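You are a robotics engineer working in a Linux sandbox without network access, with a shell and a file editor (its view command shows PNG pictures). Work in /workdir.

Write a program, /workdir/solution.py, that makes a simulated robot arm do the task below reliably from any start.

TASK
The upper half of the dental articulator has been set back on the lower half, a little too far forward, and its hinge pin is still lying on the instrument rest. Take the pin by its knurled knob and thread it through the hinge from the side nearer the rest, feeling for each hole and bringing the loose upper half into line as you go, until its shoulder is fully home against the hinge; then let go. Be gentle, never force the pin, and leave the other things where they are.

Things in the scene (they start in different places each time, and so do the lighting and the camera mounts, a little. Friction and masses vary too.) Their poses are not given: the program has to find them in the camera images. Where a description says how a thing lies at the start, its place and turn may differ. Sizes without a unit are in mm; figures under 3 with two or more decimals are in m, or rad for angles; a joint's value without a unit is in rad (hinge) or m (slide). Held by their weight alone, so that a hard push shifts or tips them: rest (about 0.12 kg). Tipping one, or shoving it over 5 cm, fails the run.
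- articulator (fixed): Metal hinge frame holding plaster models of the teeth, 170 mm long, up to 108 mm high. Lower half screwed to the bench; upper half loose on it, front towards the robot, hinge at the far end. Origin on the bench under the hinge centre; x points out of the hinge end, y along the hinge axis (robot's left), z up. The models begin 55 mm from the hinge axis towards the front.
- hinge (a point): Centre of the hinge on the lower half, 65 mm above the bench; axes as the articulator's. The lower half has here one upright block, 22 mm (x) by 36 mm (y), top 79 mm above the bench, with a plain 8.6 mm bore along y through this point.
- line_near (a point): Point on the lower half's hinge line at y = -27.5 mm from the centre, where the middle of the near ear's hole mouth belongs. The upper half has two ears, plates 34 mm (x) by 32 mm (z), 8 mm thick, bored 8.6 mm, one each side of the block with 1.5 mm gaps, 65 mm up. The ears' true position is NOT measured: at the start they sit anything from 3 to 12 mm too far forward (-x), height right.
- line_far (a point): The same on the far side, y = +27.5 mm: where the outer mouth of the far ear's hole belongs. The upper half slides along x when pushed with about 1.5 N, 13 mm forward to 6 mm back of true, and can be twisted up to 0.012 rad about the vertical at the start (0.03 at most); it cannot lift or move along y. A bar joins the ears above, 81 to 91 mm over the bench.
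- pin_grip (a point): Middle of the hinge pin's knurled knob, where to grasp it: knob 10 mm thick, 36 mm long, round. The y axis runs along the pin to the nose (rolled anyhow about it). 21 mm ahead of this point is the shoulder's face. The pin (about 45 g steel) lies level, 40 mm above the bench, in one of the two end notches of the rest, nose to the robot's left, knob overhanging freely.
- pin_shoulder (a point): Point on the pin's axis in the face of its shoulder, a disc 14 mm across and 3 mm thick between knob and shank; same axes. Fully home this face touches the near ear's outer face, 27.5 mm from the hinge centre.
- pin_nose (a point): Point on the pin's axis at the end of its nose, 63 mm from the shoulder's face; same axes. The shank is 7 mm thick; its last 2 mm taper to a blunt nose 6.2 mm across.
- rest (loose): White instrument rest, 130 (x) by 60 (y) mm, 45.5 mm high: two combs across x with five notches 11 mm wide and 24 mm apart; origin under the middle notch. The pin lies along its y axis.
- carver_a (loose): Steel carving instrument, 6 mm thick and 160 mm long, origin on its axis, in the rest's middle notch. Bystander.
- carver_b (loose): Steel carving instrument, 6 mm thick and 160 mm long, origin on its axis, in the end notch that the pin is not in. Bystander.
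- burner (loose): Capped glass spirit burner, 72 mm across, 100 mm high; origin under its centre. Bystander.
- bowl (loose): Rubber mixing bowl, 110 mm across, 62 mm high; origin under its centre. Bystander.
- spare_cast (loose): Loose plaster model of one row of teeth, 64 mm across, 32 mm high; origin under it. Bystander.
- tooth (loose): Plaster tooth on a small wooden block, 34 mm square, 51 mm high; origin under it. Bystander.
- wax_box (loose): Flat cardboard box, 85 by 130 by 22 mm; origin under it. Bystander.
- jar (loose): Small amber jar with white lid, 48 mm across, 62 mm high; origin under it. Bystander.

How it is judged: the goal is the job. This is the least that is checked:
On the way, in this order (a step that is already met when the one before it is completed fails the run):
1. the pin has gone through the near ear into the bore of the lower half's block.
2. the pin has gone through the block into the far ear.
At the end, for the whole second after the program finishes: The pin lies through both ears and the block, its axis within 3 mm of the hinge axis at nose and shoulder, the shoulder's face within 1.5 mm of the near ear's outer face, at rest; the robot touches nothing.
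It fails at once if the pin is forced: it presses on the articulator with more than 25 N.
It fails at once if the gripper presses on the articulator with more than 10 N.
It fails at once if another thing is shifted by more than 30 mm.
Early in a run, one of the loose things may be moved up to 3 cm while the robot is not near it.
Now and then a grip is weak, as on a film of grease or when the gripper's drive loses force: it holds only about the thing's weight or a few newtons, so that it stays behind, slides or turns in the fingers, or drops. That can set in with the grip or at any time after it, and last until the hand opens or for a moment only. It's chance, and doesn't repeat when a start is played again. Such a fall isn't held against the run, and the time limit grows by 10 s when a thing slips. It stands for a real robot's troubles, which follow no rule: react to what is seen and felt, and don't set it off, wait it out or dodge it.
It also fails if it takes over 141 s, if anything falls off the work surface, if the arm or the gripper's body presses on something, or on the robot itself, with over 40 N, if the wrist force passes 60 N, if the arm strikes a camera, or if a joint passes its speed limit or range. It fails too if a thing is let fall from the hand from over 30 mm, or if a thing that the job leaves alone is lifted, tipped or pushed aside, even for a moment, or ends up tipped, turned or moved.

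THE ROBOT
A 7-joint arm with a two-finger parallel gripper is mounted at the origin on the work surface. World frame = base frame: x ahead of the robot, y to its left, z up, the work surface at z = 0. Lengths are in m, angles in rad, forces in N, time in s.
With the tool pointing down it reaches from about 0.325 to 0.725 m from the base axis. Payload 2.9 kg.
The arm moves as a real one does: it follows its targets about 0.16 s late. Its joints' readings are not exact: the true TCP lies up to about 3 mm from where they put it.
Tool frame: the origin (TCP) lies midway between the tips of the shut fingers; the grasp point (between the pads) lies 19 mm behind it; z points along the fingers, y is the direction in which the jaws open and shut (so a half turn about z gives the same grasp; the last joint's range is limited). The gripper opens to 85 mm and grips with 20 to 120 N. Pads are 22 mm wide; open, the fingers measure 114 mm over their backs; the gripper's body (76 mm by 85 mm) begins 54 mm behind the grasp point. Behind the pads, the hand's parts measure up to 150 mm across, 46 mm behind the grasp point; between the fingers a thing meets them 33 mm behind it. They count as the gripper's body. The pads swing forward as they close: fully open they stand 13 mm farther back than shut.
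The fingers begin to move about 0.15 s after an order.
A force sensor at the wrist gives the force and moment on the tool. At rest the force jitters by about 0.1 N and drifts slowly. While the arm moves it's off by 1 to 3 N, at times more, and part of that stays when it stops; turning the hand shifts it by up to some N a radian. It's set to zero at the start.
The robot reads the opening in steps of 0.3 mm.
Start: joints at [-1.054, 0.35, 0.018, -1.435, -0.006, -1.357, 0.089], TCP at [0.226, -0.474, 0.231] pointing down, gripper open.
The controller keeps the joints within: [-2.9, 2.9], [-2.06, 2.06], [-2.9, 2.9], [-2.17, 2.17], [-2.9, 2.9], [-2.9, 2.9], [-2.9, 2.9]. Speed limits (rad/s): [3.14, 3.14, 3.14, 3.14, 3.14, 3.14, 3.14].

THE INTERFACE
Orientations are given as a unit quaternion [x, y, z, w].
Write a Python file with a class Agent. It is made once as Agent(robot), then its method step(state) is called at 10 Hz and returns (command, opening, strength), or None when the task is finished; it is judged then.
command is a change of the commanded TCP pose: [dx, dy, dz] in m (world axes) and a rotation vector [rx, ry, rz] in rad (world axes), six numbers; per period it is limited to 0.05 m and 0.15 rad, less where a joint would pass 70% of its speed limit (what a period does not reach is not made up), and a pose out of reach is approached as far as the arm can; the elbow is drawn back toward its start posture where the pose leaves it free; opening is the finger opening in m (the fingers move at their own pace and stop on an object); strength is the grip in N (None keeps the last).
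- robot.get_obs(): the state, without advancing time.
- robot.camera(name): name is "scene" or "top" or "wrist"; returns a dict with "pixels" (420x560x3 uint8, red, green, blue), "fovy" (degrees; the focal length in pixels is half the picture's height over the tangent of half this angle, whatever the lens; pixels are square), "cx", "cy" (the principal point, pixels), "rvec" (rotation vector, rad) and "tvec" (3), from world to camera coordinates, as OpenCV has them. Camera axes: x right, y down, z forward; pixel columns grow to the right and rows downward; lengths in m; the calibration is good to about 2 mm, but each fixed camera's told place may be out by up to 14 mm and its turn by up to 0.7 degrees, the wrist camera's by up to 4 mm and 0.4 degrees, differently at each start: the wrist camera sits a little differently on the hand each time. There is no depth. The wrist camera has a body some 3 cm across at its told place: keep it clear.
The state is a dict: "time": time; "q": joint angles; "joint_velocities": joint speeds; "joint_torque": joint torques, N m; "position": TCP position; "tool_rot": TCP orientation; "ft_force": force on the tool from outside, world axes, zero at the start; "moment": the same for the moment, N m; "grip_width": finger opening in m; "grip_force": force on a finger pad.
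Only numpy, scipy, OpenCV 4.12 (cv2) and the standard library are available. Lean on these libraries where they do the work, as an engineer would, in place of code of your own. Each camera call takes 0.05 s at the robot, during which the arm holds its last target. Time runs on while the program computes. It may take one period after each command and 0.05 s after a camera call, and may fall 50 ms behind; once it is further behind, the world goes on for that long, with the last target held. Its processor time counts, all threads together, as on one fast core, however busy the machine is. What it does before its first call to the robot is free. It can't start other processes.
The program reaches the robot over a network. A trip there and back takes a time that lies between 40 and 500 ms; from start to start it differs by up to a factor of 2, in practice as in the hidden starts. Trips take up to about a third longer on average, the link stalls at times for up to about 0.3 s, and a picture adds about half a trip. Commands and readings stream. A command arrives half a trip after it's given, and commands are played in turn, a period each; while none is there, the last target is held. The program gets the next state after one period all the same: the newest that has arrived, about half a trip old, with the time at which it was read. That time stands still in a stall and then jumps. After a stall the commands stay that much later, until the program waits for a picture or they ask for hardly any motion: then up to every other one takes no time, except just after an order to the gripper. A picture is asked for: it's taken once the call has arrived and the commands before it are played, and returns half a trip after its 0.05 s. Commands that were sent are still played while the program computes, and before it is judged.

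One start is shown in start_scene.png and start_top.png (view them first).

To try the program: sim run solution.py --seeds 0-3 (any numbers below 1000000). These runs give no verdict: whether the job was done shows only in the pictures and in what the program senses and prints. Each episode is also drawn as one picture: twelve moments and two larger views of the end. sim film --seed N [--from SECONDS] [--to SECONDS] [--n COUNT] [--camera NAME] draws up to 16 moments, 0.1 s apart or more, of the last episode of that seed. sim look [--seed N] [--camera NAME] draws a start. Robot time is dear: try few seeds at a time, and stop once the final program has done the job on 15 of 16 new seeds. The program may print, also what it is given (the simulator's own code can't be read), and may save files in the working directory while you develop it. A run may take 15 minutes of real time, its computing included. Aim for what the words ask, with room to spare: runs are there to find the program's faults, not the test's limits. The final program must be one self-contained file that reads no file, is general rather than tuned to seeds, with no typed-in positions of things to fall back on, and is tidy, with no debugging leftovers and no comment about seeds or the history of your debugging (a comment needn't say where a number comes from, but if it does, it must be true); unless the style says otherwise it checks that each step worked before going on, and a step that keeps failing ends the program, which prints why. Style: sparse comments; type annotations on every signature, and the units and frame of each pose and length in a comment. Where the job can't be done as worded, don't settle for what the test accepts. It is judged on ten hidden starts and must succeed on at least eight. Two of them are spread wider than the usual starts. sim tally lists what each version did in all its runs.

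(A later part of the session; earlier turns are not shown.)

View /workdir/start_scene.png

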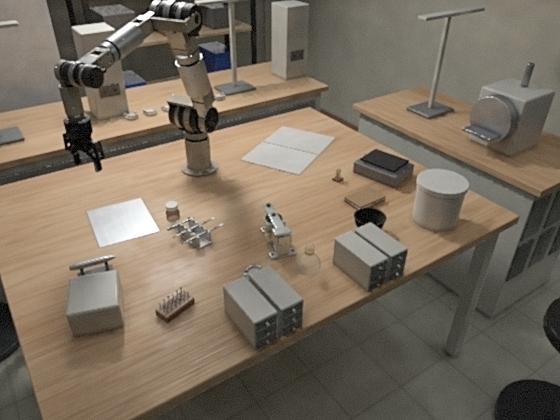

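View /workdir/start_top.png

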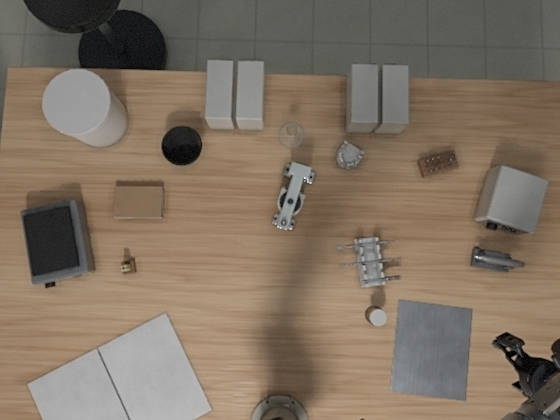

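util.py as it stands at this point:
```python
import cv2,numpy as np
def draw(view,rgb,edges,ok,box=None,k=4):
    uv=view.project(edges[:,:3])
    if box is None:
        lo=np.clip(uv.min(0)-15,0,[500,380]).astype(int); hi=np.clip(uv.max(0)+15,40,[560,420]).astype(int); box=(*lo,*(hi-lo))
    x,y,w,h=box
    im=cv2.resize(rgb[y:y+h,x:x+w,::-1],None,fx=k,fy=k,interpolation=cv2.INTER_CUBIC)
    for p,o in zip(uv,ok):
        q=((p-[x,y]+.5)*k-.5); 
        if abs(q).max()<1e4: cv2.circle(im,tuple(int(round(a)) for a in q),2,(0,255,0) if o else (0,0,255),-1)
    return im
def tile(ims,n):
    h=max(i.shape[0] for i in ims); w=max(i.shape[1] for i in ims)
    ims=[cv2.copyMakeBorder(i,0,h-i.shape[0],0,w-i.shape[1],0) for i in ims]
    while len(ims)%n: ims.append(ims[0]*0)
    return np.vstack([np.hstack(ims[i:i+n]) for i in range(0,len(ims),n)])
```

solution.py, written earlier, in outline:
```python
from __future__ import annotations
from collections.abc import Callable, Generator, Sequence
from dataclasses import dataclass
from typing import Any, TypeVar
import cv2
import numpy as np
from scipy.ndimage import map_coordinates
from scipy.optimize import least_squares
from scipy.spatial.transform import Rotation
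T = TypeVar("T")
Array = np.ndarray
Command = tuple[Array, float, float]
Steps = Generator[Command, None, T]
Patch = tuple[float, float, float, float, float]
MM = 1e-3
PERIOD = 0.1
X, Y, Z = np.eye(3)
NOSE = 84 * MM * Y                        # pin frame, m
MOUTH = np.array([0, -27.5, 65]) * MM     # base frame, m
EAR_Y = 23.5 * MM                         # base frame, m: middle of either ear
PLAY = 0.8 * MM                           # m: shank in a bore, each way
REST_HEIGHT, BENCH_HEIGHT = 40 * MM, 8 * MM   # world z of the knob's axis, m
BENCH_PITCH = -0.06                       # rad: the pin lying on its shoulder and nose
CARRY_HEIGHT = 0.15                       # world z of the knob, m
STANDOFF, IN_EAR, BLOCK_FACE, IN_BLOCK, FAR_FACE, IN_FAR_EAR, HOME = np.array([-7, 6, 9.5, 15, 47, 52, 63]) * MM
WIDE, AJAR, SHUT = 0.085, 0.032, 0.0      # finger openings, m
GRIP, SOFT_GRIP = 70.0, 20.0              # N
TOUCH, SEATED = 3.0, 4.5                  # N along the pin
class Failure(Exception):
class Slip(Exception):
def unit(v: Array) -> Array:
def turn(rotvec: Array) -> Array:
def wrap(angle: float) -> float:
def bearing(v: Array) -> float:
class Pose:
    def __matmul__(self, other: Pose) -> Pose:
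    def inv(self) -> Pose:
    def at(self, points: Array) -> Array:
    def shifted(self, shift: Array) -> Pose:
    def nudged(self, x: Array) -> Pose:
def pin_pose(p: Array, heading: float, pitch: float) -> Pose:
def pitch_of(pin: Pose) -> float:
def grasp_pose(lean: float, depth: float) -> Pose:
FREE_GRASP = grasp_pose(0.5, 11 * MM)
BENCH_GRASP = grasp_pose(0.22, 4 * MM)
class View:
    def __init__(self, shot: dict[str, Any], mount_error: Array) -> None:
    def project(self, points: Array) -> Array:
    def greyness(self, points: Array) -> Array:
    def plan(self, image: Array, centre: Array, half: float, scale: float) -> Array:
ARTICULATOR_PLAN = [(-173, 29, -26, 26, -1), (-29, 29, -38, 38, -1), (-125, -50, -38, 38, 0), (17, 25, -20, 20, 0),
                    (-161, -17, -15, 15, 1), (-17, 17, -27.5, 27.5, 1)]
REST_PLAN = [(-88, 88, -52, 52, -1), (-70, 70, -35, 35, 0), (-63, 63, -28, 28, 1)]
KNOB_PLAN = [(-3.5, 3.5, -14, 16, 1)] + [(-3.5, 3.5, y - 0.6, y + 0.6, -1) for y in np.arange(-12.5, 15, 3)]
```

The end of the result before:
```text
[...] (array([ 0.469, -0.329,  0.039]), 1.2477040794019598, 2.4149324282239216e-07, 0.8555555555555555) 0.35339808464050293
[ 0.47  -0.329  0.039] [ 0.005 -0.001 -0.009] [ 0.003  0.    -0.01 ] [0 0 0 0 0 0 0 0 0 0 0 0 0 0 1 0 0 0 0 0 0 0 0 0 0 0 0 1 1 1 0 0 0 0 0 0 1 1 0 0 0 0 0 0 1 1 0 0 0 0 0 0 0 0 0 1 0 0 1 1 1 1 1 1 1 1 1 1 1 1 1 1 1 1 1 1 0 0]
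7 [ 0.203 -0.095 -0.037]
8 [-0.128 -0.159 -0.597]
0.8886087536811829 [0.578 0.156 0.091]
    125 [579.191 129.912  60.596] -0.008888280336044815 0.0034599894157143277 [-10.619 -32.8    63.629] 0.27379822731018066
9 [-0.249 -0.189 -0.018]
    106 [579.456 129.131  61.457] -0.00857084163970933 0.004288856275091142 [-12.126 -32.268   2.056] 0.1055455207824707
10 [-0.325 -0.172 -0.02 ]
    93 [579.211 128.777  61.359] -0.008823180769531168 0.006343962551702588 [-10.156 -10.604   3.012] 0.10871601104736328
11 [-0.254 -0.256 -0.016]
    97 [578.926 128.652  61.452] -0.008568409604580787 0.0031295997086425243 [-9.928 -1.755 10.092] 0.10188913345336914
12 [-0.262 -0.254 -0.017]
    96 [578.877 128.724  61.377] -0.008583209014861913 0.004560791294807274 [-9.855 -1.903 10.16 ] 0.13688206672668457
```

```bash
cd /workdir; cat > mk.sh <<'E'
cat solution.py $1 devtail.py $2 > dev.py
E
cat > scale.py <<'E'

for _e in (UPPER_EDGES,LOWER_EDGES): _e[:,:3]=MOUTH+(_e[:,:3]-MOUTH)*0.985
E
sh mk.sh scale.py; sim run dev.py --seeds 0-1
```

```text
seed 0: ran (98.98 s, 2.12 s of it while the program computed)
  peaks (forces smoothed over 0.04 s; joint_speed as a share of its limit): {'wrist_N': 8.75, 'joint_speed': 0.39}
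  printed:
    id 23833
      15.2 s  gripped with 69 N
            obs#6 mouth [578.2 128.7  62.9] yaw -0.3039 slide -8.50 tw 0.0040 n=109 nose [ -1.6 -32.2  87.6] F [ 0.   0.5 -0.4]
      27.5 s  slip: the pin has turned in the fingers
      52.3 s  gripped with 69 N
            obs#12 mouth [577.7 128.7  61.4] yaw -0.3031 slide -8.67 tw 0.0058 n=91 nose [  0.6 -29.5  86.5] F [-0.3  0.2 -0.6]
            obs#13 mouth [577.9 127.7  61.2] yaw -0.3066 slide -8.65 tw 0.0071 n=90 nose [-9.6 -5.8 -0.2] F [-0.2  0.2 -0.7]
      63.2 s  the near ear is 8.5 mm too far forward
            obs#14 mouth [577.7 127.6  61.4] yaw -0.3049 slide -8.65 tw 0.0033 n=67 nose [-8.2  6.4 -0.4] F [ 0.  -0.2  0.4]
      68.8 s  in the near ear
            obs#15 mouth [578.  127.7  61.7] yaw -0.3040 slide -1.03 tw 0.0068 n=56 nose [ 0.9  6.  -0.7] F [-1.3  0.4  0.8]
      72.5 s  ears at -0.9 and -1.2 mm
            obs#16 mouth [577.7 127.9  61.1] yaw -0.3035 slide 0.75 tw -0.0001 n=62 nose [2.5 6.  0.1] F [-1.3 -0.3  0.5]
      74.3 s  ears at 0.7 and 0.7 mm
            obs#17 mouth [578.  127.5  61.7] yaw -0.2994 slide 0.02 tw -0.0028 n=67 nose [-1.1  6.6 -1. ] F [ 1.2 -0.1  1.1]
      77.4 s  ears at -0.0 and 0.1 mm
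            obs#18 mouth [578.1 127.4  61.7] yaw -0.3010 slide 0.00 tw -0.0013 n=57 nose [ 0.4 17.  -0.3] F [ 2.  -0.5  1. ]
      83.3 s  in the block
      94.0 s  stopped with the nose 62.8 mm in
      97.4 s  gap at the shoulder 1.1 mm
      97.4 s  done: the pin is home
    mount [-1.5 -3.4  2.4] [  67.9    9.9 -143.2]
seed 1: ran (70.12 s, 0.79 s of it while the program computed)
  peaks (forces smoothed over 0.04 s; joint_speed as a share of its limit): {'wrist_N': 17.89, 'joint_speed': 0.34}
  printed:
    id 23693
      14.5 s  gripped with 69 N
            obs#6 mouth [672.1  78.9  61.6] yaw 0.2589 slide -7.90 tw 0.0017 n=125 nose [-13.3  -9.1  88.3] F [ 0.1  0.  -0.3]
            obs#7 mouth [672.5  78.8  61.6] yaw 0.2604 slide -7.63 tw -0.0029 n=88 nose [-8.5 -7.  -0.4] F [ 0.2 -0.  -0.6]
      26.1 s  the near ear is 7.7 mm too far forward
            obs#8 mouth [672.6  78.5  62.1] yaw 0.2622 slide -7.58 tw -0.0094 n=86 nose [-7.3  4.  -0.5] F [0.2 0.1 0.7]
      30.9 s  in the near ear
            obs#9 mouth [672.7  78.4  62.2] yaw 0.2631 slide -0.79 tw -0.0104 n=87 nose [ 0.4  6.1 -0.7] F [-1.9 -0.5  1.6]
      34.2 s  ears at -1.0 and -0.5 mm
            obs#10 mouth [672.6  78.4  62.3] yaw 0.2620 slide -0.80 tw -0.0064 n=93 nose [ 0.3  9.  -1.5] F [-2.2 -6.4  2.7]
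      37.1 s  the nose met the block's face
            obs#11 mouth [672.4  78.3  62.2] yaw 0.2626 slide 1.13 tw -0.0063 n=97 nose [ 1.7 17.  -0.5] F [ 0.1 -0.2  1.4]
      43.5 s  in the block
      53.2 s  stopped with the nose 62.4 mm in
      56.4 s  gap at the shoulder 1.2 mm
      60.8 s  gripped with 69 N
      65.2 s  stopped with the nose 61.8 mm in
      68.6 s  gap at the shoulder 0.8 mm
      68.6 s  done: the pin is home
    mount [ 2.4 -2.6  1.7] [  67.9    9.9 -143.2]
seed 0 drawn, picture: /workdir/pics/film_5_0.png
seed 1 drawn, picture: /workdir/pics/film_5_1.png
2 run
```

View /workdir/pics/film_5_0.png

```bash
cd /workdir; cat > show.py <<'E'
import pickle,sys,cv2,numpy as np; from util import tile
r=pickle.load(open(f'd/r{sys.argv[1]}.pkl','rb')); idx=[int(a) for a in sys.argv[2].split(',')]
x,y,w,h,k=[int(a) for a in sys.argv[3].split(',')] if len(sys.argv)>3 else (0,0,560,420,1)
ims=[]
for i in idx:
    im=cv2.resize(r['shots'][i]['pixels'][y:y+h,x:x+w,::-1],None,fx=k,fy=k,interpolation=cv2.INTER_CUBIC)
    last={}
    for j,uv,ok,_ in r['fits']:
        if j==i: last[len(uv)]=(uv,ok)
    for uv,ok in last.values():
        for p,o in zip(uv,ok):
            q=(p-[x,y]+.5)*k-.5
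            if abs(q).max()<1e4: cv2.circle(im,tuple(int(round(a)) for a in q),1 if k<3 else 2,(0,255,0) if o else (0,0,255),-1)
    cv2.putText(im,str(i),(5,20),0,.7,(255,255,0),2); ims.append(im)
cv2.imwrite('m.png',tile(ims,max(1,min(len(ims),1800//(w*k)))))
E
cat > lg.py <<'E'
import pickle,sys,numpy as np
np.set_printoptions(precision=1,suppress=True,linewidth=200,floatmode='fixed')
r=pickle.load(open(f'd/r{sys.argv[1]}.pkl','rb')); a,b=map(float,sys.argv[2:4]); n=int(sys.argv[4]) if len(sys.argv)>4 else 2
for e in [e for e in r['log'] if a<=e['time']<=b][::n]:
    if 'aim' in e and len(sys.argv)<6: print('%.1f'%e['time'],e['aim']*1e3,e['nose']*1e3,e['F'],'%.1f %.0f'%(e['grip_width']*1e3,e['grip_force']))
    else: print('%.1f'%e['time'],e['cmd']*1e3,e['position']*1e3,e['ft_force'],'%.1f %.0f'%(e['grip_width']*1e3,e['grip_force']))
E
python3 show.py 23833 5,6,7,8,9,10,11,13,20; python3 lg.py 23833 20 42 5; python3 lg.py 23693 30 68 3
```

View /workdir/m.png

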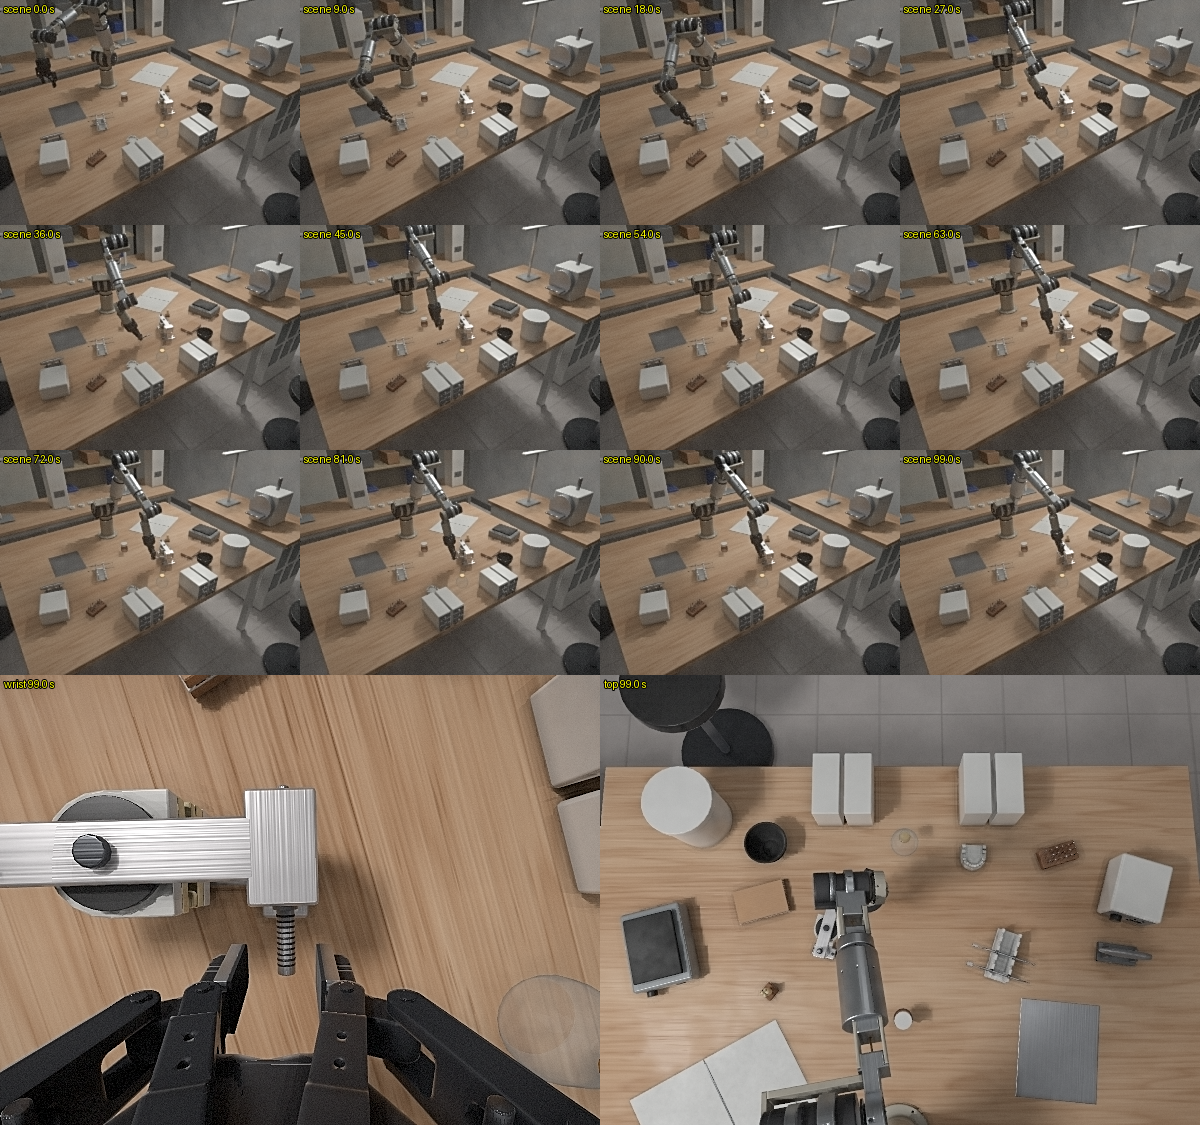

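```text
20.1 [ 503.2 -163.5  140.0] [ 477.2 -291.3  140.6] [-0.7 -1.1 -1.2] 7.4 69
20.6 [524.9 -59.5 140.0] [ 495.8 -202.6  140.5] [-0.4 -0.4 -0.9] 7.4 69
21.1 [539.2   8.9 140.0] [517.2 -98.9 140.5] [-1.1 -0.6 -0.7] 7.4 69
21.6 [541.8  21.1 140.0] [534.9 -10.5 140.3] [-1.1 -0.2 -0.6] 7.4 69
22.0 [541.8  21.1 140.0] [541.4  20.8 139.8] [-0.6 -0.4 -0.5] 7.4 69
23.4 [ -3.6 -27.1  63.6] [ -1.6 -32.1  87.0] [-0.0  0.3 -0.5] 7.4 69
24.0 [ -7.2 -17.4  19.6] [ -0.9 -29.2  76.7] [ 0.1  0.0 -0.7] 7.4 69
24.5 [ -8.4 -13.7   3.8] [ -5.6 -21.5  39.3] [-0.4  0.2 -0.8] 7.4 69
25.0 [-8.4 -7.3  0.2] [ -7.7 -15.8  12.8] [-0.3  0.4 -0.6] 7.4 69
25.5 [-8.4 -7.0 -0.0] [ -8.4 -12.1   2.9] [ 0.1  0.4 -0.6] 7.4 69
26.0 [-8.4 -7.0 -0.0] [-9.3 -7.1 -0.6] [-0.1  0.3 -0.1] 7.4 69
26.5 [-8.4 -7.0 -0.0] [-8.8 -7.1 -0.7] [ 0.0 -0.0 -0.3] 7.4 69
27.8 [-8.4 -7.0 16.1] [-8.3 -6.8 -0.1] [-0.1  0.1 -0.6] 7.4 69
28.3 [-8.4 -7.0 63.6] [-9.5 -6.7  2.1] [-0.2  0.5 -0.9] 7.4 69
28.8 [-8.4 -7.0 96.0] [-8.0 -6.4 40.1] [-0.1 -0.0 -0.4] 7.4 69
29.3 [-27.5  -9.9  97.3] [-8.2 -6.8 72.4] [0.4 0.1 0.1] 7.4 69
29.8 [-46.3 -14.7  96.5] [-8.6 -6.9 95.9] [-0.1  0.7 -0.4] 7.4 69
30.3 [-46.3 -14.7  68.9] [-34.3 -11.4  99.7] [ 0.3  0.1 -0.5] 7.4 69
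30.8 [-46.3 -14.7  36.2] [-46.3 -14.5  94.4] [-0.3  0.2 -0.1] 7.4 69
31.3 [-46.3 -14.7  32.5] [-45.8 -15.1  62.4] [ 0.3  0.8 -0.9] 7.4 69
31.8 [-43.2 -24.5  31.8] [-46.3 -14.6  34.7] [ 0.0 -0.0  0.2] 7.4 69
32.3 [-39.4 -36.6  28.9] [-46.2 -15.1  32.1] [ 0.0 -0.1  0.0] 7.4 69
32.9 [-35.8 -48.2  24.0] [-42.8 -26.7  30.9] [-0.4 -0.3  0.0] 7.4 69
33.3 [-32.4 -59.0  17.1] [-38.6 -38.8  27.9] [0.2 0.1 0.1] 7.4 69
33.8 [-29.3 -68.7   8.3] [-34.9 -50.5  22.4] [ 0.5 -0.0  0.2] 7.4 69
34.4 [-26.7 -77.3  -2.1] [-32.2 -61.3  15.1] [ 0.5 -0.1  0.0] 7.4 69
34.8 [-24.4 -84.4 -13.9] [-28.9 -70.4   6.4] [0.0 0.1 0.3] 7.4 69
35.3 [-22.7 -89.8 -26.8] [-25.8 -79.8  -5.0] [ 0.1 -0.1  0.5] 7.4 69
35.8 [-21.6 -93.6 -40.5] [-23.9 -85.5 -16.5] [-0.2 -0.1 -0.0] 7.4 69
36.3 [-21.6 -93.6 -40.5] [-21.6 -90.7 -29.7] [-0.1 -0.4 -0.1] 7.4 69
36.9 [-21.6 -93.6 -40.5] [-20.3 -93.4 -39.8] [-0.2 -0.2  0.2] 7.4 69
37.3 [-21.6 -93.6 -40.5] [-21.5 -93.4 -40.7] [ 0.2 -0.1  0.2] 7.4 69
37.8 [-21.6 -93.6 -40.5] [-21.5 -93.3 -40.7] [ 0.1 -0.3  0.7] 31.5 0
38.3 [-21.6 -93.6 -23.3] [-21.7 -93.5 -41.0] [ 0.3 -0.3  0.5] 32.1 0
38.9 [-21.6 -93.6  29.8] [-22.9 -93.5 -37.0] [ 0.1 -0.3  0.2] 63.6 0
39.3 [-21.6 -93.6  72.6] [-21.8 -93.3   5.9] [-0.5  0.3  0.1] 84.9 0
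39.8 [ -20.9 -100.7   72.7] [-21.3 -93.5  58.2] [-0.3 -0.4  0.3] 84.9 0
40.3 [ -18.0 -130.9   54.5] [-21.6 -95.2  75.7] [ 0.1 -0.1  0.4] 84.9 0
40.8 [ -16.6 -143.9   47.0] [ -18.6 -116.4   63.4] [-0.1 -0.3  0.5] 84.9 0
41.3 [ -16.6 -143.9   47.0] [ -17.0 -138.6   48.9] [ 0.3 -0.1  0.6] 84.9 0
30.0 [-7.7  3.0  0.0] [-7.7 -0.7 -0.3] [ 0.0 -3.5  0.3] 7.4 69
30.3 [-7.7  3.3 -0.5] [-7.3  4.0 -0.5] [0.2 0.1 0.7] 7.4 69
31.3 [-7.1  3.4 -0.5] [-7.2  3.5 -0.5] [0.0 0.1 1.0] 7.4 69
31.6 [-6.0  3.8 -0.5] [-7.3  3.5 -0.5] [-0.1  0.1  1.1] 7.4 69
31.9 [-4.5  4.3 -0.5] [-7.2  3.5 -0.5] [-0.2  0.2  1.0] 7.4 69
32.2 [-2.8  4.9 -0.5] [-6.3  2.1  0.8] [-0.3 -0.0  0.1] 7.4 69
32.5 [-1.3  5.4 -0.5] [-5.5  2.1  1.1] [-1.6  0.3  0.2] 7.4 68
32.8 [-0.2  5.8 -0.5] [-3.5  2.0 -0.2] [-1.6 -0.4  1.2] 7.4 68
33.1 [ 0.3  6.0 -0.5] [-1.5  5.0 -0.4] [-2.0 -0.6  1.4] 7.4 68
33.4 [ 0.4  6.0 -0.5] [-0.2  5.8 -0.5] [-1.7 -0.5  1.5] 7.4 68
34.3 [ 0.2  6.0 -0.6] [ 0.5  6.1 -0.7] [-1.8 -0.4  1.6] 7.4 68
34.6 [-0.0  6.0 -0.5] [ 0.4  6.1 -0.7] [-1.8 -0.4  1.7] 7.4 68
34.9 [-0.0  6.4 -0.5] [ 0.4  6.1 -0.7] [-1.8 -0.5  1.6] 7.4 68
35.2 [-0.0  7.6 -0.5] [ 0.3  6.2 -0.7] [-1.3 -0.2  1.5] 7.4 69
35.5 [-0.0  8.8 -0.5] [ 0.3  6.2 -0.6] [-1.1 -0.2  1.6] 7.4 69
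35.8 [-0.0 10.0 -0.5] [ 0.3  6.9 -0.7] [-1.2 -0.3  1.8] 7.4 69
36.1 [-0.0 11.2 -0.5] [-0.1  8.6 -2.4] [-1.0 -0.9  4.5] 7.4 69
36.4 [ 0.0 12.4 -0.5] [-0.1  8.8 -1.7] [-1.2 -3.2  3.1] 7.4 69
37.4 [ 0.1 12.0 -0.5] [ 0.3  9.0 -1.6] [-2.1 -6.4  2.8] 7.4 69
37.7 [ 0.3 10.8 -0.5] [ 0.3  9.0 -1.5] [-2.1 -6.6  2.8] 7.4 69
38.0 [ 0.6  9.2 -0.5] [ 0.3  9.0 -1.5] [-2.1 -6.6  2.8] 7.4 69
38.3 [ 0.9  7.6 -0.5] [ 0.3  9.0 -1.6] [-2.1 -6.6  2.8] 7.4 69
38.6 [ 1.1  6.4 -0.5] [ 0.4  9.0 -0.8] [-2.0 -5.0  1.5] 7.4 69
38.9 [ 1.2  6.0 -0.5] [1.1 8.8 1.3] [-1.7 -0.6 -0.3] 7.4 69
39.2 [ 1.2  6.0 -0.5] [1.2 8.9 0.3] [-1.3 -0.3  0.9] 7.4 69
39.5 [ 1.2  6.0 -0.5] [1.4 7.6 0.0] [-1.5  0.4  0.9] 7.4 68
39.8 [ 1.2  6.0 -0.5] [ 1.2  6.4 -0.3] [-1.2  0.4  1.2] 7.4 69
40.1 [ 1.2  6.8 -0.5] [ 1.2  6.2 -0.4] [-1.1  0.4  1.1] 7.4 69
40.4 [ 1.2  8.0 -0.5] [ 1.2  6.1 -0.4] [-1.2  0.3  1.2] 7.4 69
40.7 [ 1.2  9.2 -0.5] [ 1.6  6.0 -0.5] [-1.7  0.4  1.5] 7.4 69
41.0 [ 1.2  9.9 -0.5] [ 2.0  6.0 -1.3] [-0.8 -0.4  2.7] 7.4 69
41.3 [ 1.2 11.1 -0.5] [ 1.3  8.6 -2.7] [-0.1 -1.0  4.8] 7.4 69
41.5 [ 1.2 12.3 -0.5] [ 1.5 10.0 -1.7] [-0.8 -0.6  3.4] 7.4 69
41.9 [ 1.2 13.5 -0.5] [ 1.6 11.3 -1.0] [-1.2 -0.7  2.2] 7.4 69
42.2 [ 1.2 14.7 -0.5] [ 1.6 12.5 -0.7] [-0.3 -0.3  1.8] 7.4 69
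42.5 [ 1.2 15.9 -0.5] [ 1.6 13.5 -0.6] [-0.2 -0.3  1.7] 7.4 69
42.8 [ 1.2 17.0 -0.5] [ 1.7 14.7 -0.6] [-0.3 -0.3  1.3] 7.4 69
43.7 [ 1.4 19.0 -0.4] [ 1.7 17.0 -0.5] [ 0.3 -0.3  1.3] 7.4 69
44.0 [ 1.4 22.0 -0.4] [ 1.7 17.1 -0.5] [ 0.5 -0.2  1.3] 7.4 69
44.3 [ 1.4 25.0 -0.4] [ 1.5 18.9 -0.4] [ 0.1 -0.2  1.3] 7.4 69
44.6 [ 1.4 28.0 -0.4] [ 1.6 22.0 -0.4] [ 0.5 -0.5  1.4] 7.4 69
44.9 [ 1.4 31.0 -0.4] [ 1.6 24.9 -0.5] [ 0.4 -0.8  1.6] 7.4 69
45.2 [ 1.4 34.0 -0.4] [ 1.6 28.0 -0.4] [ 0.2 -0.3  1.9] 7.4 69
45.5 [ 1.4 37.0 -0.4] [ 1.5 31.0 -0.5] [ 0.2 -0.6  2.0] 7.4 69
45.8 [ 1.4 40.0 -0.3] [ 1.5 33.9 -0.4] [ 0.1 -0.7  1.9] 7.4 69
46.1 [ 1.4 43.0 -0.3] [ 1.5 36.8 -0.4] [-0.3 -0.3  2.0] 7.4 69
46.4 [ 1.4 43.0 -0.2] [ 1.6 40.0 -0.4] [-0.2 -0.4  2.2] 7.4 69
46.7 [ 1.4 43.8 -0.1] [ 1.5 42.7 -0.3] [-0.3 -0.6  2.2] 7.4 69
47.0 [ 1.4 45.0 -0.1] [ 1.5 43.0 -0.3] [-0.1 -0.6  2.3] 7.4 69
47.3 [ 1.4 46.2  0.0] [ 1.6 43.8 -0.2] [-0.2 -0.6  2.2] 7.4 69
47.6 [ 1.4 47.4  0.1] [ 1.6 45.1 -0.2] [-0.1 -0.6  2.0] 7.4 69
47.9 [ 1.4 48.6  0.1] [ 1.5 46.1 -0.1] [-0.0 -0.5  1.8] 7.4 69
48.2 [ 1.4 49.8  0.1] [ 1.5 47.3 -0.1] [ 0.4 -0.5  1.6] 7.4 69
48.5 [ 1.4 51.0  0.1] [ 1.5 48.5 -0.0] [ 0.1 -0.4  1.6] 7.4 69
48.8 [ 1.4 52.2  0.1] [ 1.6 49.6  0.0] [ 0.2 -0.2  1.5] 7.4 69
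49.1 [ 1.4 53.4  0.1] [ 1.6 50.8  0.0] [ 0.1 -0.7  1.6] 7.4 69
49.4 [ 1.4 54.6  0.1] [ 1.6 52.1  0.0] [ 0.0 -0.6  1.3] 7.4 69
49.7 [ 1.4 55.8  0.1] [ 1.5 53.3  0.1] [-0.1 -0.6  1.3] 7.4 69
50.0 [ 1.4 57.0  0.1] [ 1.5 54.5  0.0] [-0.2 -0.6  1.5] 7.4 69
50.3 [ 1.4 58.2  0.1] [ 1.6 55.7  0.1] [-0.3 -0.5  1.5] 7.4 69
50.6 [ 1.4 59.4  0.1] [ 1.5 56.9  0.0] [-0.3 -0.6  1.8] 7.4 69
50.9 [ 1.4 60.6  0.2] [ 1.6 58.1  0.1] [-0.1 -0.5  1.9] 7.4 69
51.2 [ 1.4 61.8  0.2] [ 1.5 59.3  0.0] [-0.2 -0.3  1.5] 7.4 69
51.5 [ 1.4 63.0  0.2] [ 1.6 60.4  0.1] [-0.2 -0.2  1.4] 7.4 69
51.8 [ 1.4 64.2  0.2] [ 1.6 61.7  0.1] [-0.3 -0.1  1.3] 7.4 69
52.1 [ 1.4 65.4  0.2] [ 1.6 62.2  0.0] [-0.1 -1.4  1.4] 7.4 69
52.4 [ 1.4 66.4  0.2] [ 1.6 62.3 -0.1] [ 0.2 -3.6  1.6] 7.4 69
53.3 [ 1.4 63.4  0.2] [ 1.7 62.5 -0.2] [ 0.6 -6.5  2.0] 7.4 69
53.6 [ 1.4 63.4  0.2] [ 1.6 62.4 -0.2] [ 0.6 -6.5  1.9] 7.4 69
53.9 [ 1.4 63.4  0.2] [ 1.2 70.1  0.5] [-0.2 -0.5  0.6] 31.8 0
54.2 [ 1.4 60.4  5.6] [ 1.0 66.3  1.6] [-0.1 -0.0  0.7] 32.1 0
54.5 [ 1.4 54.0 17.4] [ 1.8 63.1  2.2] [-0.2 -0.1  0.8] 32.1 0
54.8 [ 1.4 49.3 25.9] [ 1.4 60.9  5.0] [-0.0 -0.2  0.6] 32.1 0
55.1 [ 1.4 49.0 26.5] [ 0.9 55.3 13.1] [-0.5  0.2  0.8] 32.1 0
55.4 [ 1.4 49.0 26.5] [ 1.3 49.6 23.1] [-0.1 -0.0  0.8] 32.1 0
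55.7 [ 1.4 49.0 26.5] [ 1.4 47.9 26.1] [-0.1  0.1  0.6] 32.1 0
56.6 [ 1.8 48.8 27.1] [ 1.9 48.8 27.1] [ 0.0 -0.0  0.6] 32.1 0
56.9 [ 1.6 51.9 22.5] [ 1.9 48.9 27.1] [-0.0  0.1  0.0] 32.1 0
57.2 [ 1.1 58.2 13.1] [ 2.0 49.1 27.2] [-0.0  0.2 -0.1] 32.1 0
57.4 [ 0.9 61.3  8.5] [ 3.4 49.6 26.3] [0.1 0.1 0.6] 32.1 0
57.8 [ 0.9 61.3  7.1] [ 2.3 56.4 17.6] [0.1 0.2 0.2] 32.1 0
58.1 [ 0.9 61.3  3.9] [ 1.4 64.5  9.7] [-0.5 -0.0  0.2] 32.1 0
58.4 [ 0.9 61.3  1.1] [ 1.1 63.0  6.9] [-0.1 -0.0  0.2] 32.1 0
58.7 [ 0.9 61.3  0.5] [ 1.0 61.5  4.1] [-0.0 -0.4  0.3] 32.1 0
59.0 [ 0.9 61.3  0.5] [ 1.0 61.3  1.3] [-0.0  0.0 -0.0] 32.1 0
59.3 [ 0.9 61.3  0.5] [ 1.0 61.2  0.5] [-0.1  0.0  0.0] 32.1 0
59.6 [ 0.9 61.3  0.5] [ 1.0 61.1  0.4] [-0.1 -0.1 -0.1] 32.1 0
59.9 [ 0.9 61.3  0.5] [ 1.0 61.1  0.4] [-0.2 -0.0 -0.1] 24.9 0
60.2 [ 0.3 61.9  0.8] [ 0.7 61.7  0.9] [ 1.5 -0.2  0.7] 7.4 68
61.1 [ 0.6 61.7  0.1] [ 0.6 61.7  0.8] [ 1.5 -0.2  0.8] 7.4 69
61.4 [ 0.7 61.7  0.0] [ 0.6 61.8  0.9] [ 1.4 -0.2  0.8] 7.4 69
61.7 [ 0.7 61.7  0.0] [ 0.7 61.8  0.6] [ 0.2 -0.4  3.6] 7.4 69
62.0 [ 0.7 61.7  0.0] [ 0.9 61.7  0.8] [-0.3 -0.2  3.5] 7.4 69
62.2 [ 0.7 62.5  0.2] [ 1.0 61.8  0.7] [-0.5 -0.5  4.6] 7.4 69
62.6 [ 0.7 63.7  0.4] [ 1.0 61.6  0.5] [-0.0 -0.1  6.1] 7.4 69
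62.9 [ 0.7 64.9  0.7] [ 1.0 61.6  0.4] [-0.0 -0.3  7.1] 7.4 69
63.1 [ 0.7 65.6  1.0] [ 1.1 61.7  0.1] [ 0.1 -1.7  9.7] 7.4 69
63.5 [ 0.7 66.1  1.2] [ 1.2 61.8 -0.3] [ 0.2 -3.0 12.8] 7.4 69
63.7 [ 0.7 66.5  1.5] [ 1.2 61.8 -0.4] [ 0.3 -3.6 14.5] 7.4 70
64.1 [ 0.7 67.0  1.8] [ 1.3 61.8 -0.5] [ 0.4 -4.1 15.7] 7.4 70
64.3 [ 0.7 67.4  2.0] [ 1.3 61.8 -0.6] [ 0.4 -4.5 16.7] 7.4 70
65.3 [ 0.7 62.8  2.0] [ 1.2 61.8 -0.5] [ 1.2 -4.3 13.2] 7.4 70
65.6 [ 0.7 62.8  2.0] [ 1.2 61.8 -0.4] [ 1.2 -4.1 12.8] 7.4 70
65.9 [ 0.7 62.8  2.0] [-1.2 62.6 -3.0] [-0.8 -1.0 -0.9] 32.1 0
66.2 [ 0.7 59.8  7.5] [-0.6 64.3 -1.3] [ 0.0 -0.2  0.3] 32.1 0
66.5 [ 0.7 53.4 19.3] [ 0.0 64.5 -0.3] [-0.3 -0.4  0.1] 32.1 0
66.8 [ 0.7 48.8 27.7] [ 0.7 64.0  5.6] [-0.1  0.5  0.2] 32.1 0
67.1 [ 0.7 48.4 28.4] [ 1.1 54.9 18.3] [-0.4  0.0  0.8] 32.1 0
67.3 [ 0.7 48.4 28.4] [ 0.7 47.2 26.1] [-0.3 -0.2 -0.0] 32.1 0
67.7 [ 0.7 48.4 28.4] [ 0.7 46.7 28.3] [-0.3 -0.2  0.1] 32.1 0
68.0 [ 0.5 48.6 28.1] [ 0.7 48.9 28.1] [0.1 0.1 0.1] 32.1 0
```

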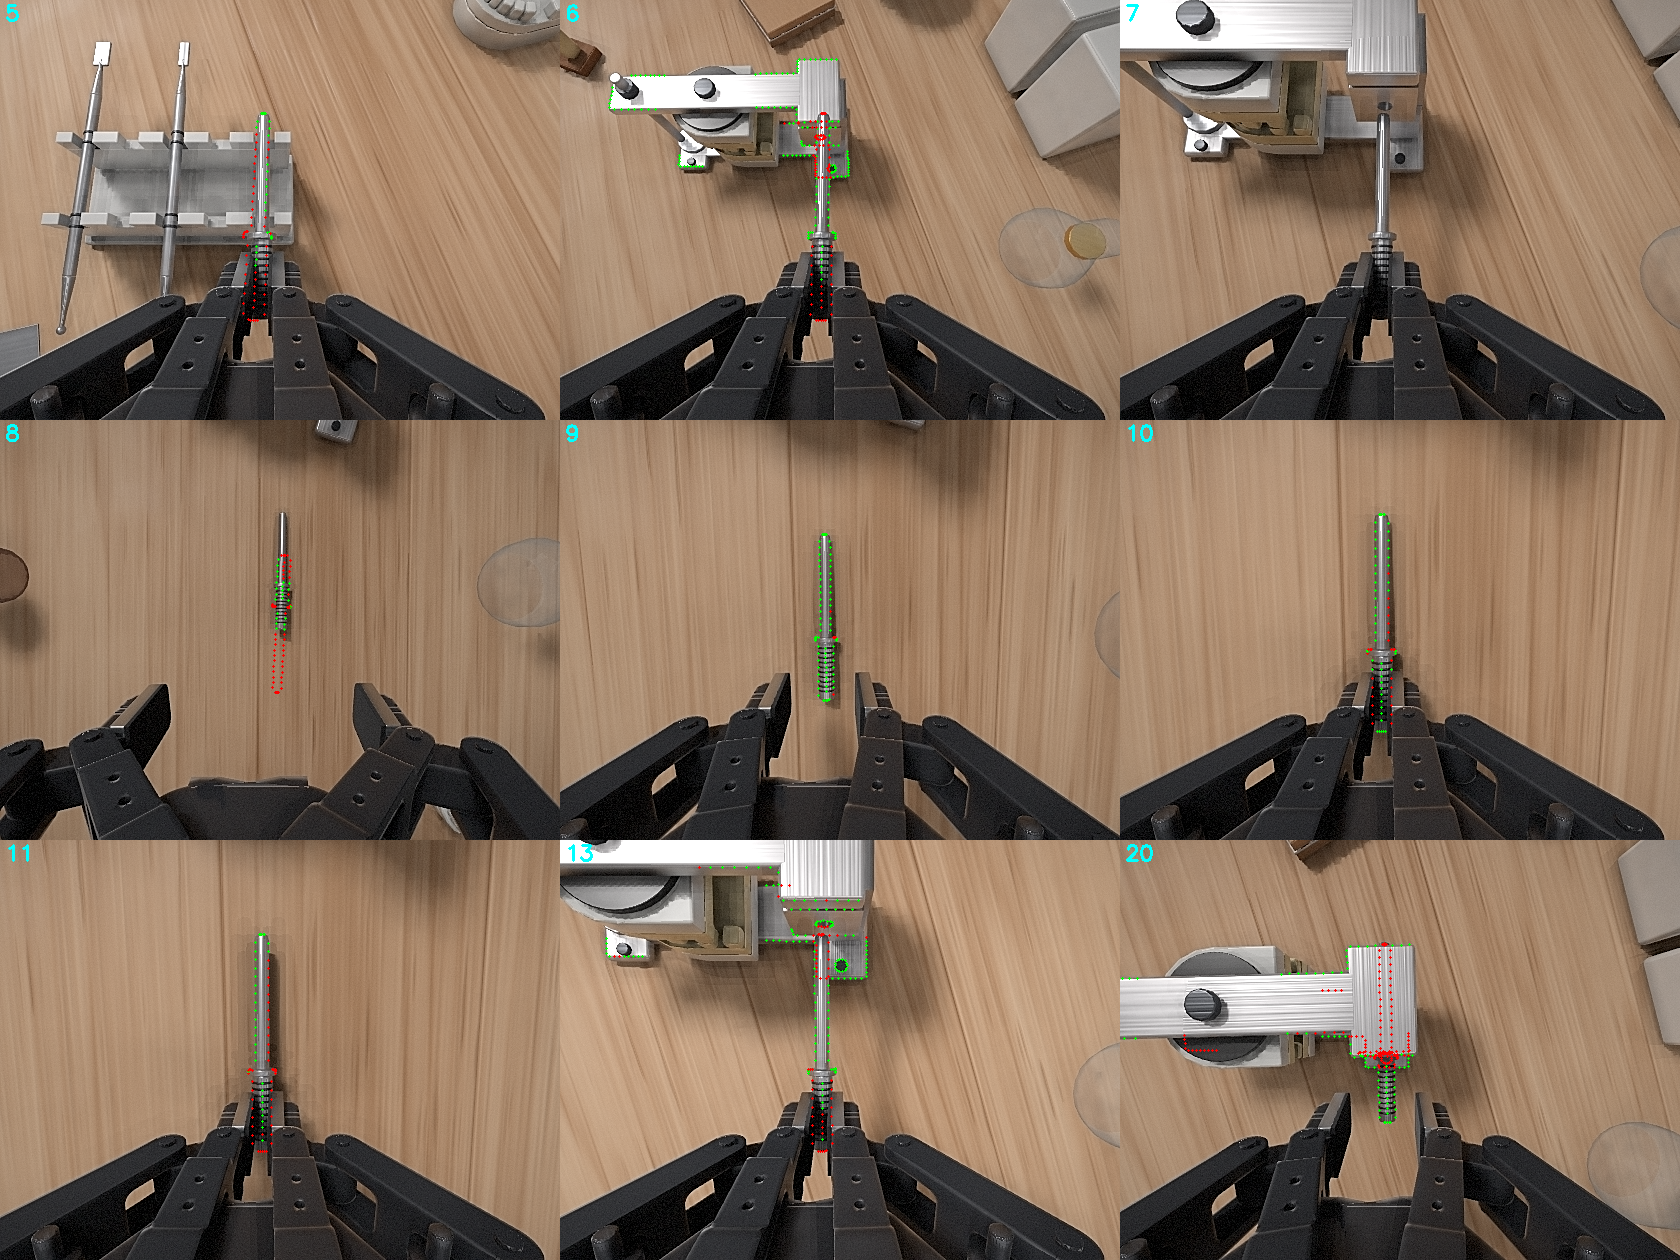

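```bash
cd /workdir; python3 show.py 23833 4,5,6,7,10,13,17,19 232,90,56,250,4; python3 -c "
import pickle; from solution import *
np.set_printoptions(precision=1,suppress=True,linewidth=250)
r=pickle.load(open('d/r23833.pkl','rb'))
for i in (5,7,13):
  c=r['shots'][i]; v=View(c,c['me']); print(np.array(c['held'][0])*1e3, v.warmth[125:225:12,252:272].round(1),v.grey[115:235:3,262],sep='\n')
"
```

View /workdir/m.png

```text
[  2.4  -0.5 -10.1]
[[ 1.   1.   0.9  0.8  0.6  0.4  0.2  0.1  0.   0.   0.   0.   0.   0.   0.1  0.2  0.3  0.6  0.7  0.9]
 [ 0.1  0.2  0.3  0.4  0.3  0.2  0.1  0.   0.   0.  -0.   0.  -0.   0.   0.   0.1  0.2  0.4  0.6  0.7]
 [ 0.1  0.1  0.1  0.1  0.   0.   0.  -0.   0.   0.  -0.  -0.  -0.  -0.  -0.   0.   0.   0.   0.1  0.1]
 [ 0.1  0.1  0.1  0.   0.  -0.  -0.  -0.   0.   0.  -0.  -0.   0.   0.   0.1  0.2  0.2  0.2  0.2  0.1]
 [ 0.   0.   0.   0.  -0.  -0.  -0.  -0.1  0.  -0.1  0.  -0.   0.   0.   0.1  0.2  0.2  0.2  0.2  0.1]
 [ 0.   0.   0.   0.   0.  -0.  -0.  -0.1  0.  -0.1  0.  -0.   0.   0.   0.1  0.2  0.2  0.2  0.2  0.1]
 [ 0.   0.   0.   0.   0.  -0.  -0.  -0.1 -0.1 -0.  -0.  -0.   0.   0.1  0.1  0.2  0.2  0.2  0.2  0.1]
 [ 0.   0.   0.   0.  -0.  -0.  -0.  -0.1 -0.1 -0.  -0.   0.   0.   0.1  0.2  0.2  0.2  0.2  0.2  0.1]
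 [ 0.1  0.   0.   0.  -0.  -0.  -0.  -0.1 -0.  -0.  -0.   0.   0.   0.   0.1  0.1  0.1  0.1  0.1  0. ]]
[1. 1. 1. 1. 1. 1. 1. 1. 1. 1. 1. 1. 1. 1. 1. 1. 1. 1. 1. 1. 1. 1. 1. 1. 1. 1. 1. 1. 1. 1. 1. 1. 1. 1. 1. 1. 1. 1. 1. 1.]
[  2.4  -0.5 -10.1]
[[ 0.   0.   0.   0.   0.   0.   0.  -0.  -0.   0.   0.  -0.  -0.   0.   0.   0.1  0.1  0.1  0.1  0.1]
 [ 0.1  0.1  0.1  0.1  0.1  0.   0.  -0.  -0.   0.  -0.   0.   0.   0.1  0.1  0.2  0.2  0.2  0.1  0.1]
 [ 0.6  0.6  0.5  0.4  0.3  0.2  0.1  0.   0.   0.  -0.  -0.   0.   0.1  0.1  0.2  0.2  0.2  0.2  0.1]
 [ 0.7  0.6  0.5  0.4  0.3  0.2  0.1  0.   0.   0.  -0.   0.   0.   0.1  0.1  0.2  0.2  0.2  0.1  0.1]
 [ 0.6  0.6  0.5  0.4  0.2  0.1  0.1  0.   0.  -0.   0.   0.   0.   0.1  0.1  0.2  0.3  0.4  0.4  0.4]
 [ 0.6  0.6  0.5  0.3  0.2  0.1  0.  -0.   0.  -0.1  0.  -0.   0.   0.1  0.1  0.2  0.3  0.4  0.6  0.6]
 [ 0.6  0.6  0.5  0.3  0.2  0.1  0.  -0.   0.  -0.1  0.  -0.   0.   0.1  0.1  0.3  0.4  0.6  0.7  0.8]
 [ 0.8  0.7  0.6  0.4  0.3  0.1  0.1  0.   0.  -0.  -0.   0.   0.1  0.1  0.2  0.3  0.5  0.6  0.8  0.8]
 [ 0.9  0.8  0.7  0.5  0.3  0.1  0.   0.  -0.  -0.  -0.   0.   0.1  0.2  0.3  0.4  0.6  0.7  0.9  0.9]]
[1. 1. 1. 1. 1. 1. 1. 1. 1. 1. 1. 1. 1. 1. 1. 1. 1. 1. 1. 1. 1. 1. 1. 1. 1. 1. 1. 1. 1. 1. 1. 1. 1. 1. 1. 1. 1. 1. 1. 1.]
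[ 2.5 -0.4 -3.4]
[[ 0.6  0.5  0.4  0.3  0.1  0.1  0.   0.  -0.   0.  -0.   0.   0.   0.1  0.2  0.2  0.2  0.2  0.1  0.1]
 [ 0.5  0.5  0.4  0.3  0.2  0.1  0.   0.  -0.   0.   0.   0.   0.1  0.1  0.2  0.2  0.3  0.3  0.3  0.2]
 [ 0.6  0.5  0.5  0.3  0.2  0.2  0.1  0.   0.   0.  -0.   0.   0.   0.1  0.2  0.3  0.4  0.5  0.6  0.6]
 [ 0.7  0.6  0.5  0.3  0.2  0.1  0.1  0.  -0.  -0.  -0.   0.   0.   0.1  0.2  0.3  0.5  0.6  0.7  0.7]
 [ 0.7  0.6  0.5  0.4  0.3  0.2  0.1  0.   0.  -0.   0.   0.   0.1  0.1  0.2  0.4  0.5  0.7  0.8  0.8]
 [ 0.8  0.7  0.6  0.5  0.3  0.2  0.1  0.   0.  -0.   0.   0.   0.1  0.1  0.2  0.4  0.6  0.7  0.8  0.9]
 [ 0.9  0.8  0.7  0.5  0.3  0.2  0.1  0.   0.  -0.   0.   0.   0.1  0.2  0.3  0.4  0.6  0.8  0.9  1. ]
 [ 1.   0.9  0.7  0.5  0.3  0.2  0.1  0.   0.  -0.   0.   0.   0.1  0.2  0.3  0.5  0.6  0.8  0.9  1. ]
 [ 1.   0.9  0.7  0.5  0.3  0.2  0.1  0.   0.   0.   0.   0.   0.1  0.2  0.3  0.4  0.6  0.8  0.9  1. ]]
[1. 1. 1. 1. 1. 1. 1. 1. 1. 1. 1. 1. 1. 1. 1. 1. 1. 1. 1. 1. 1. 1. 1. 1. 1. 1. 1. 1. 1. 1. 1. 1. 1. 1. 1. 1. 1. 1. 1. 1.]
```

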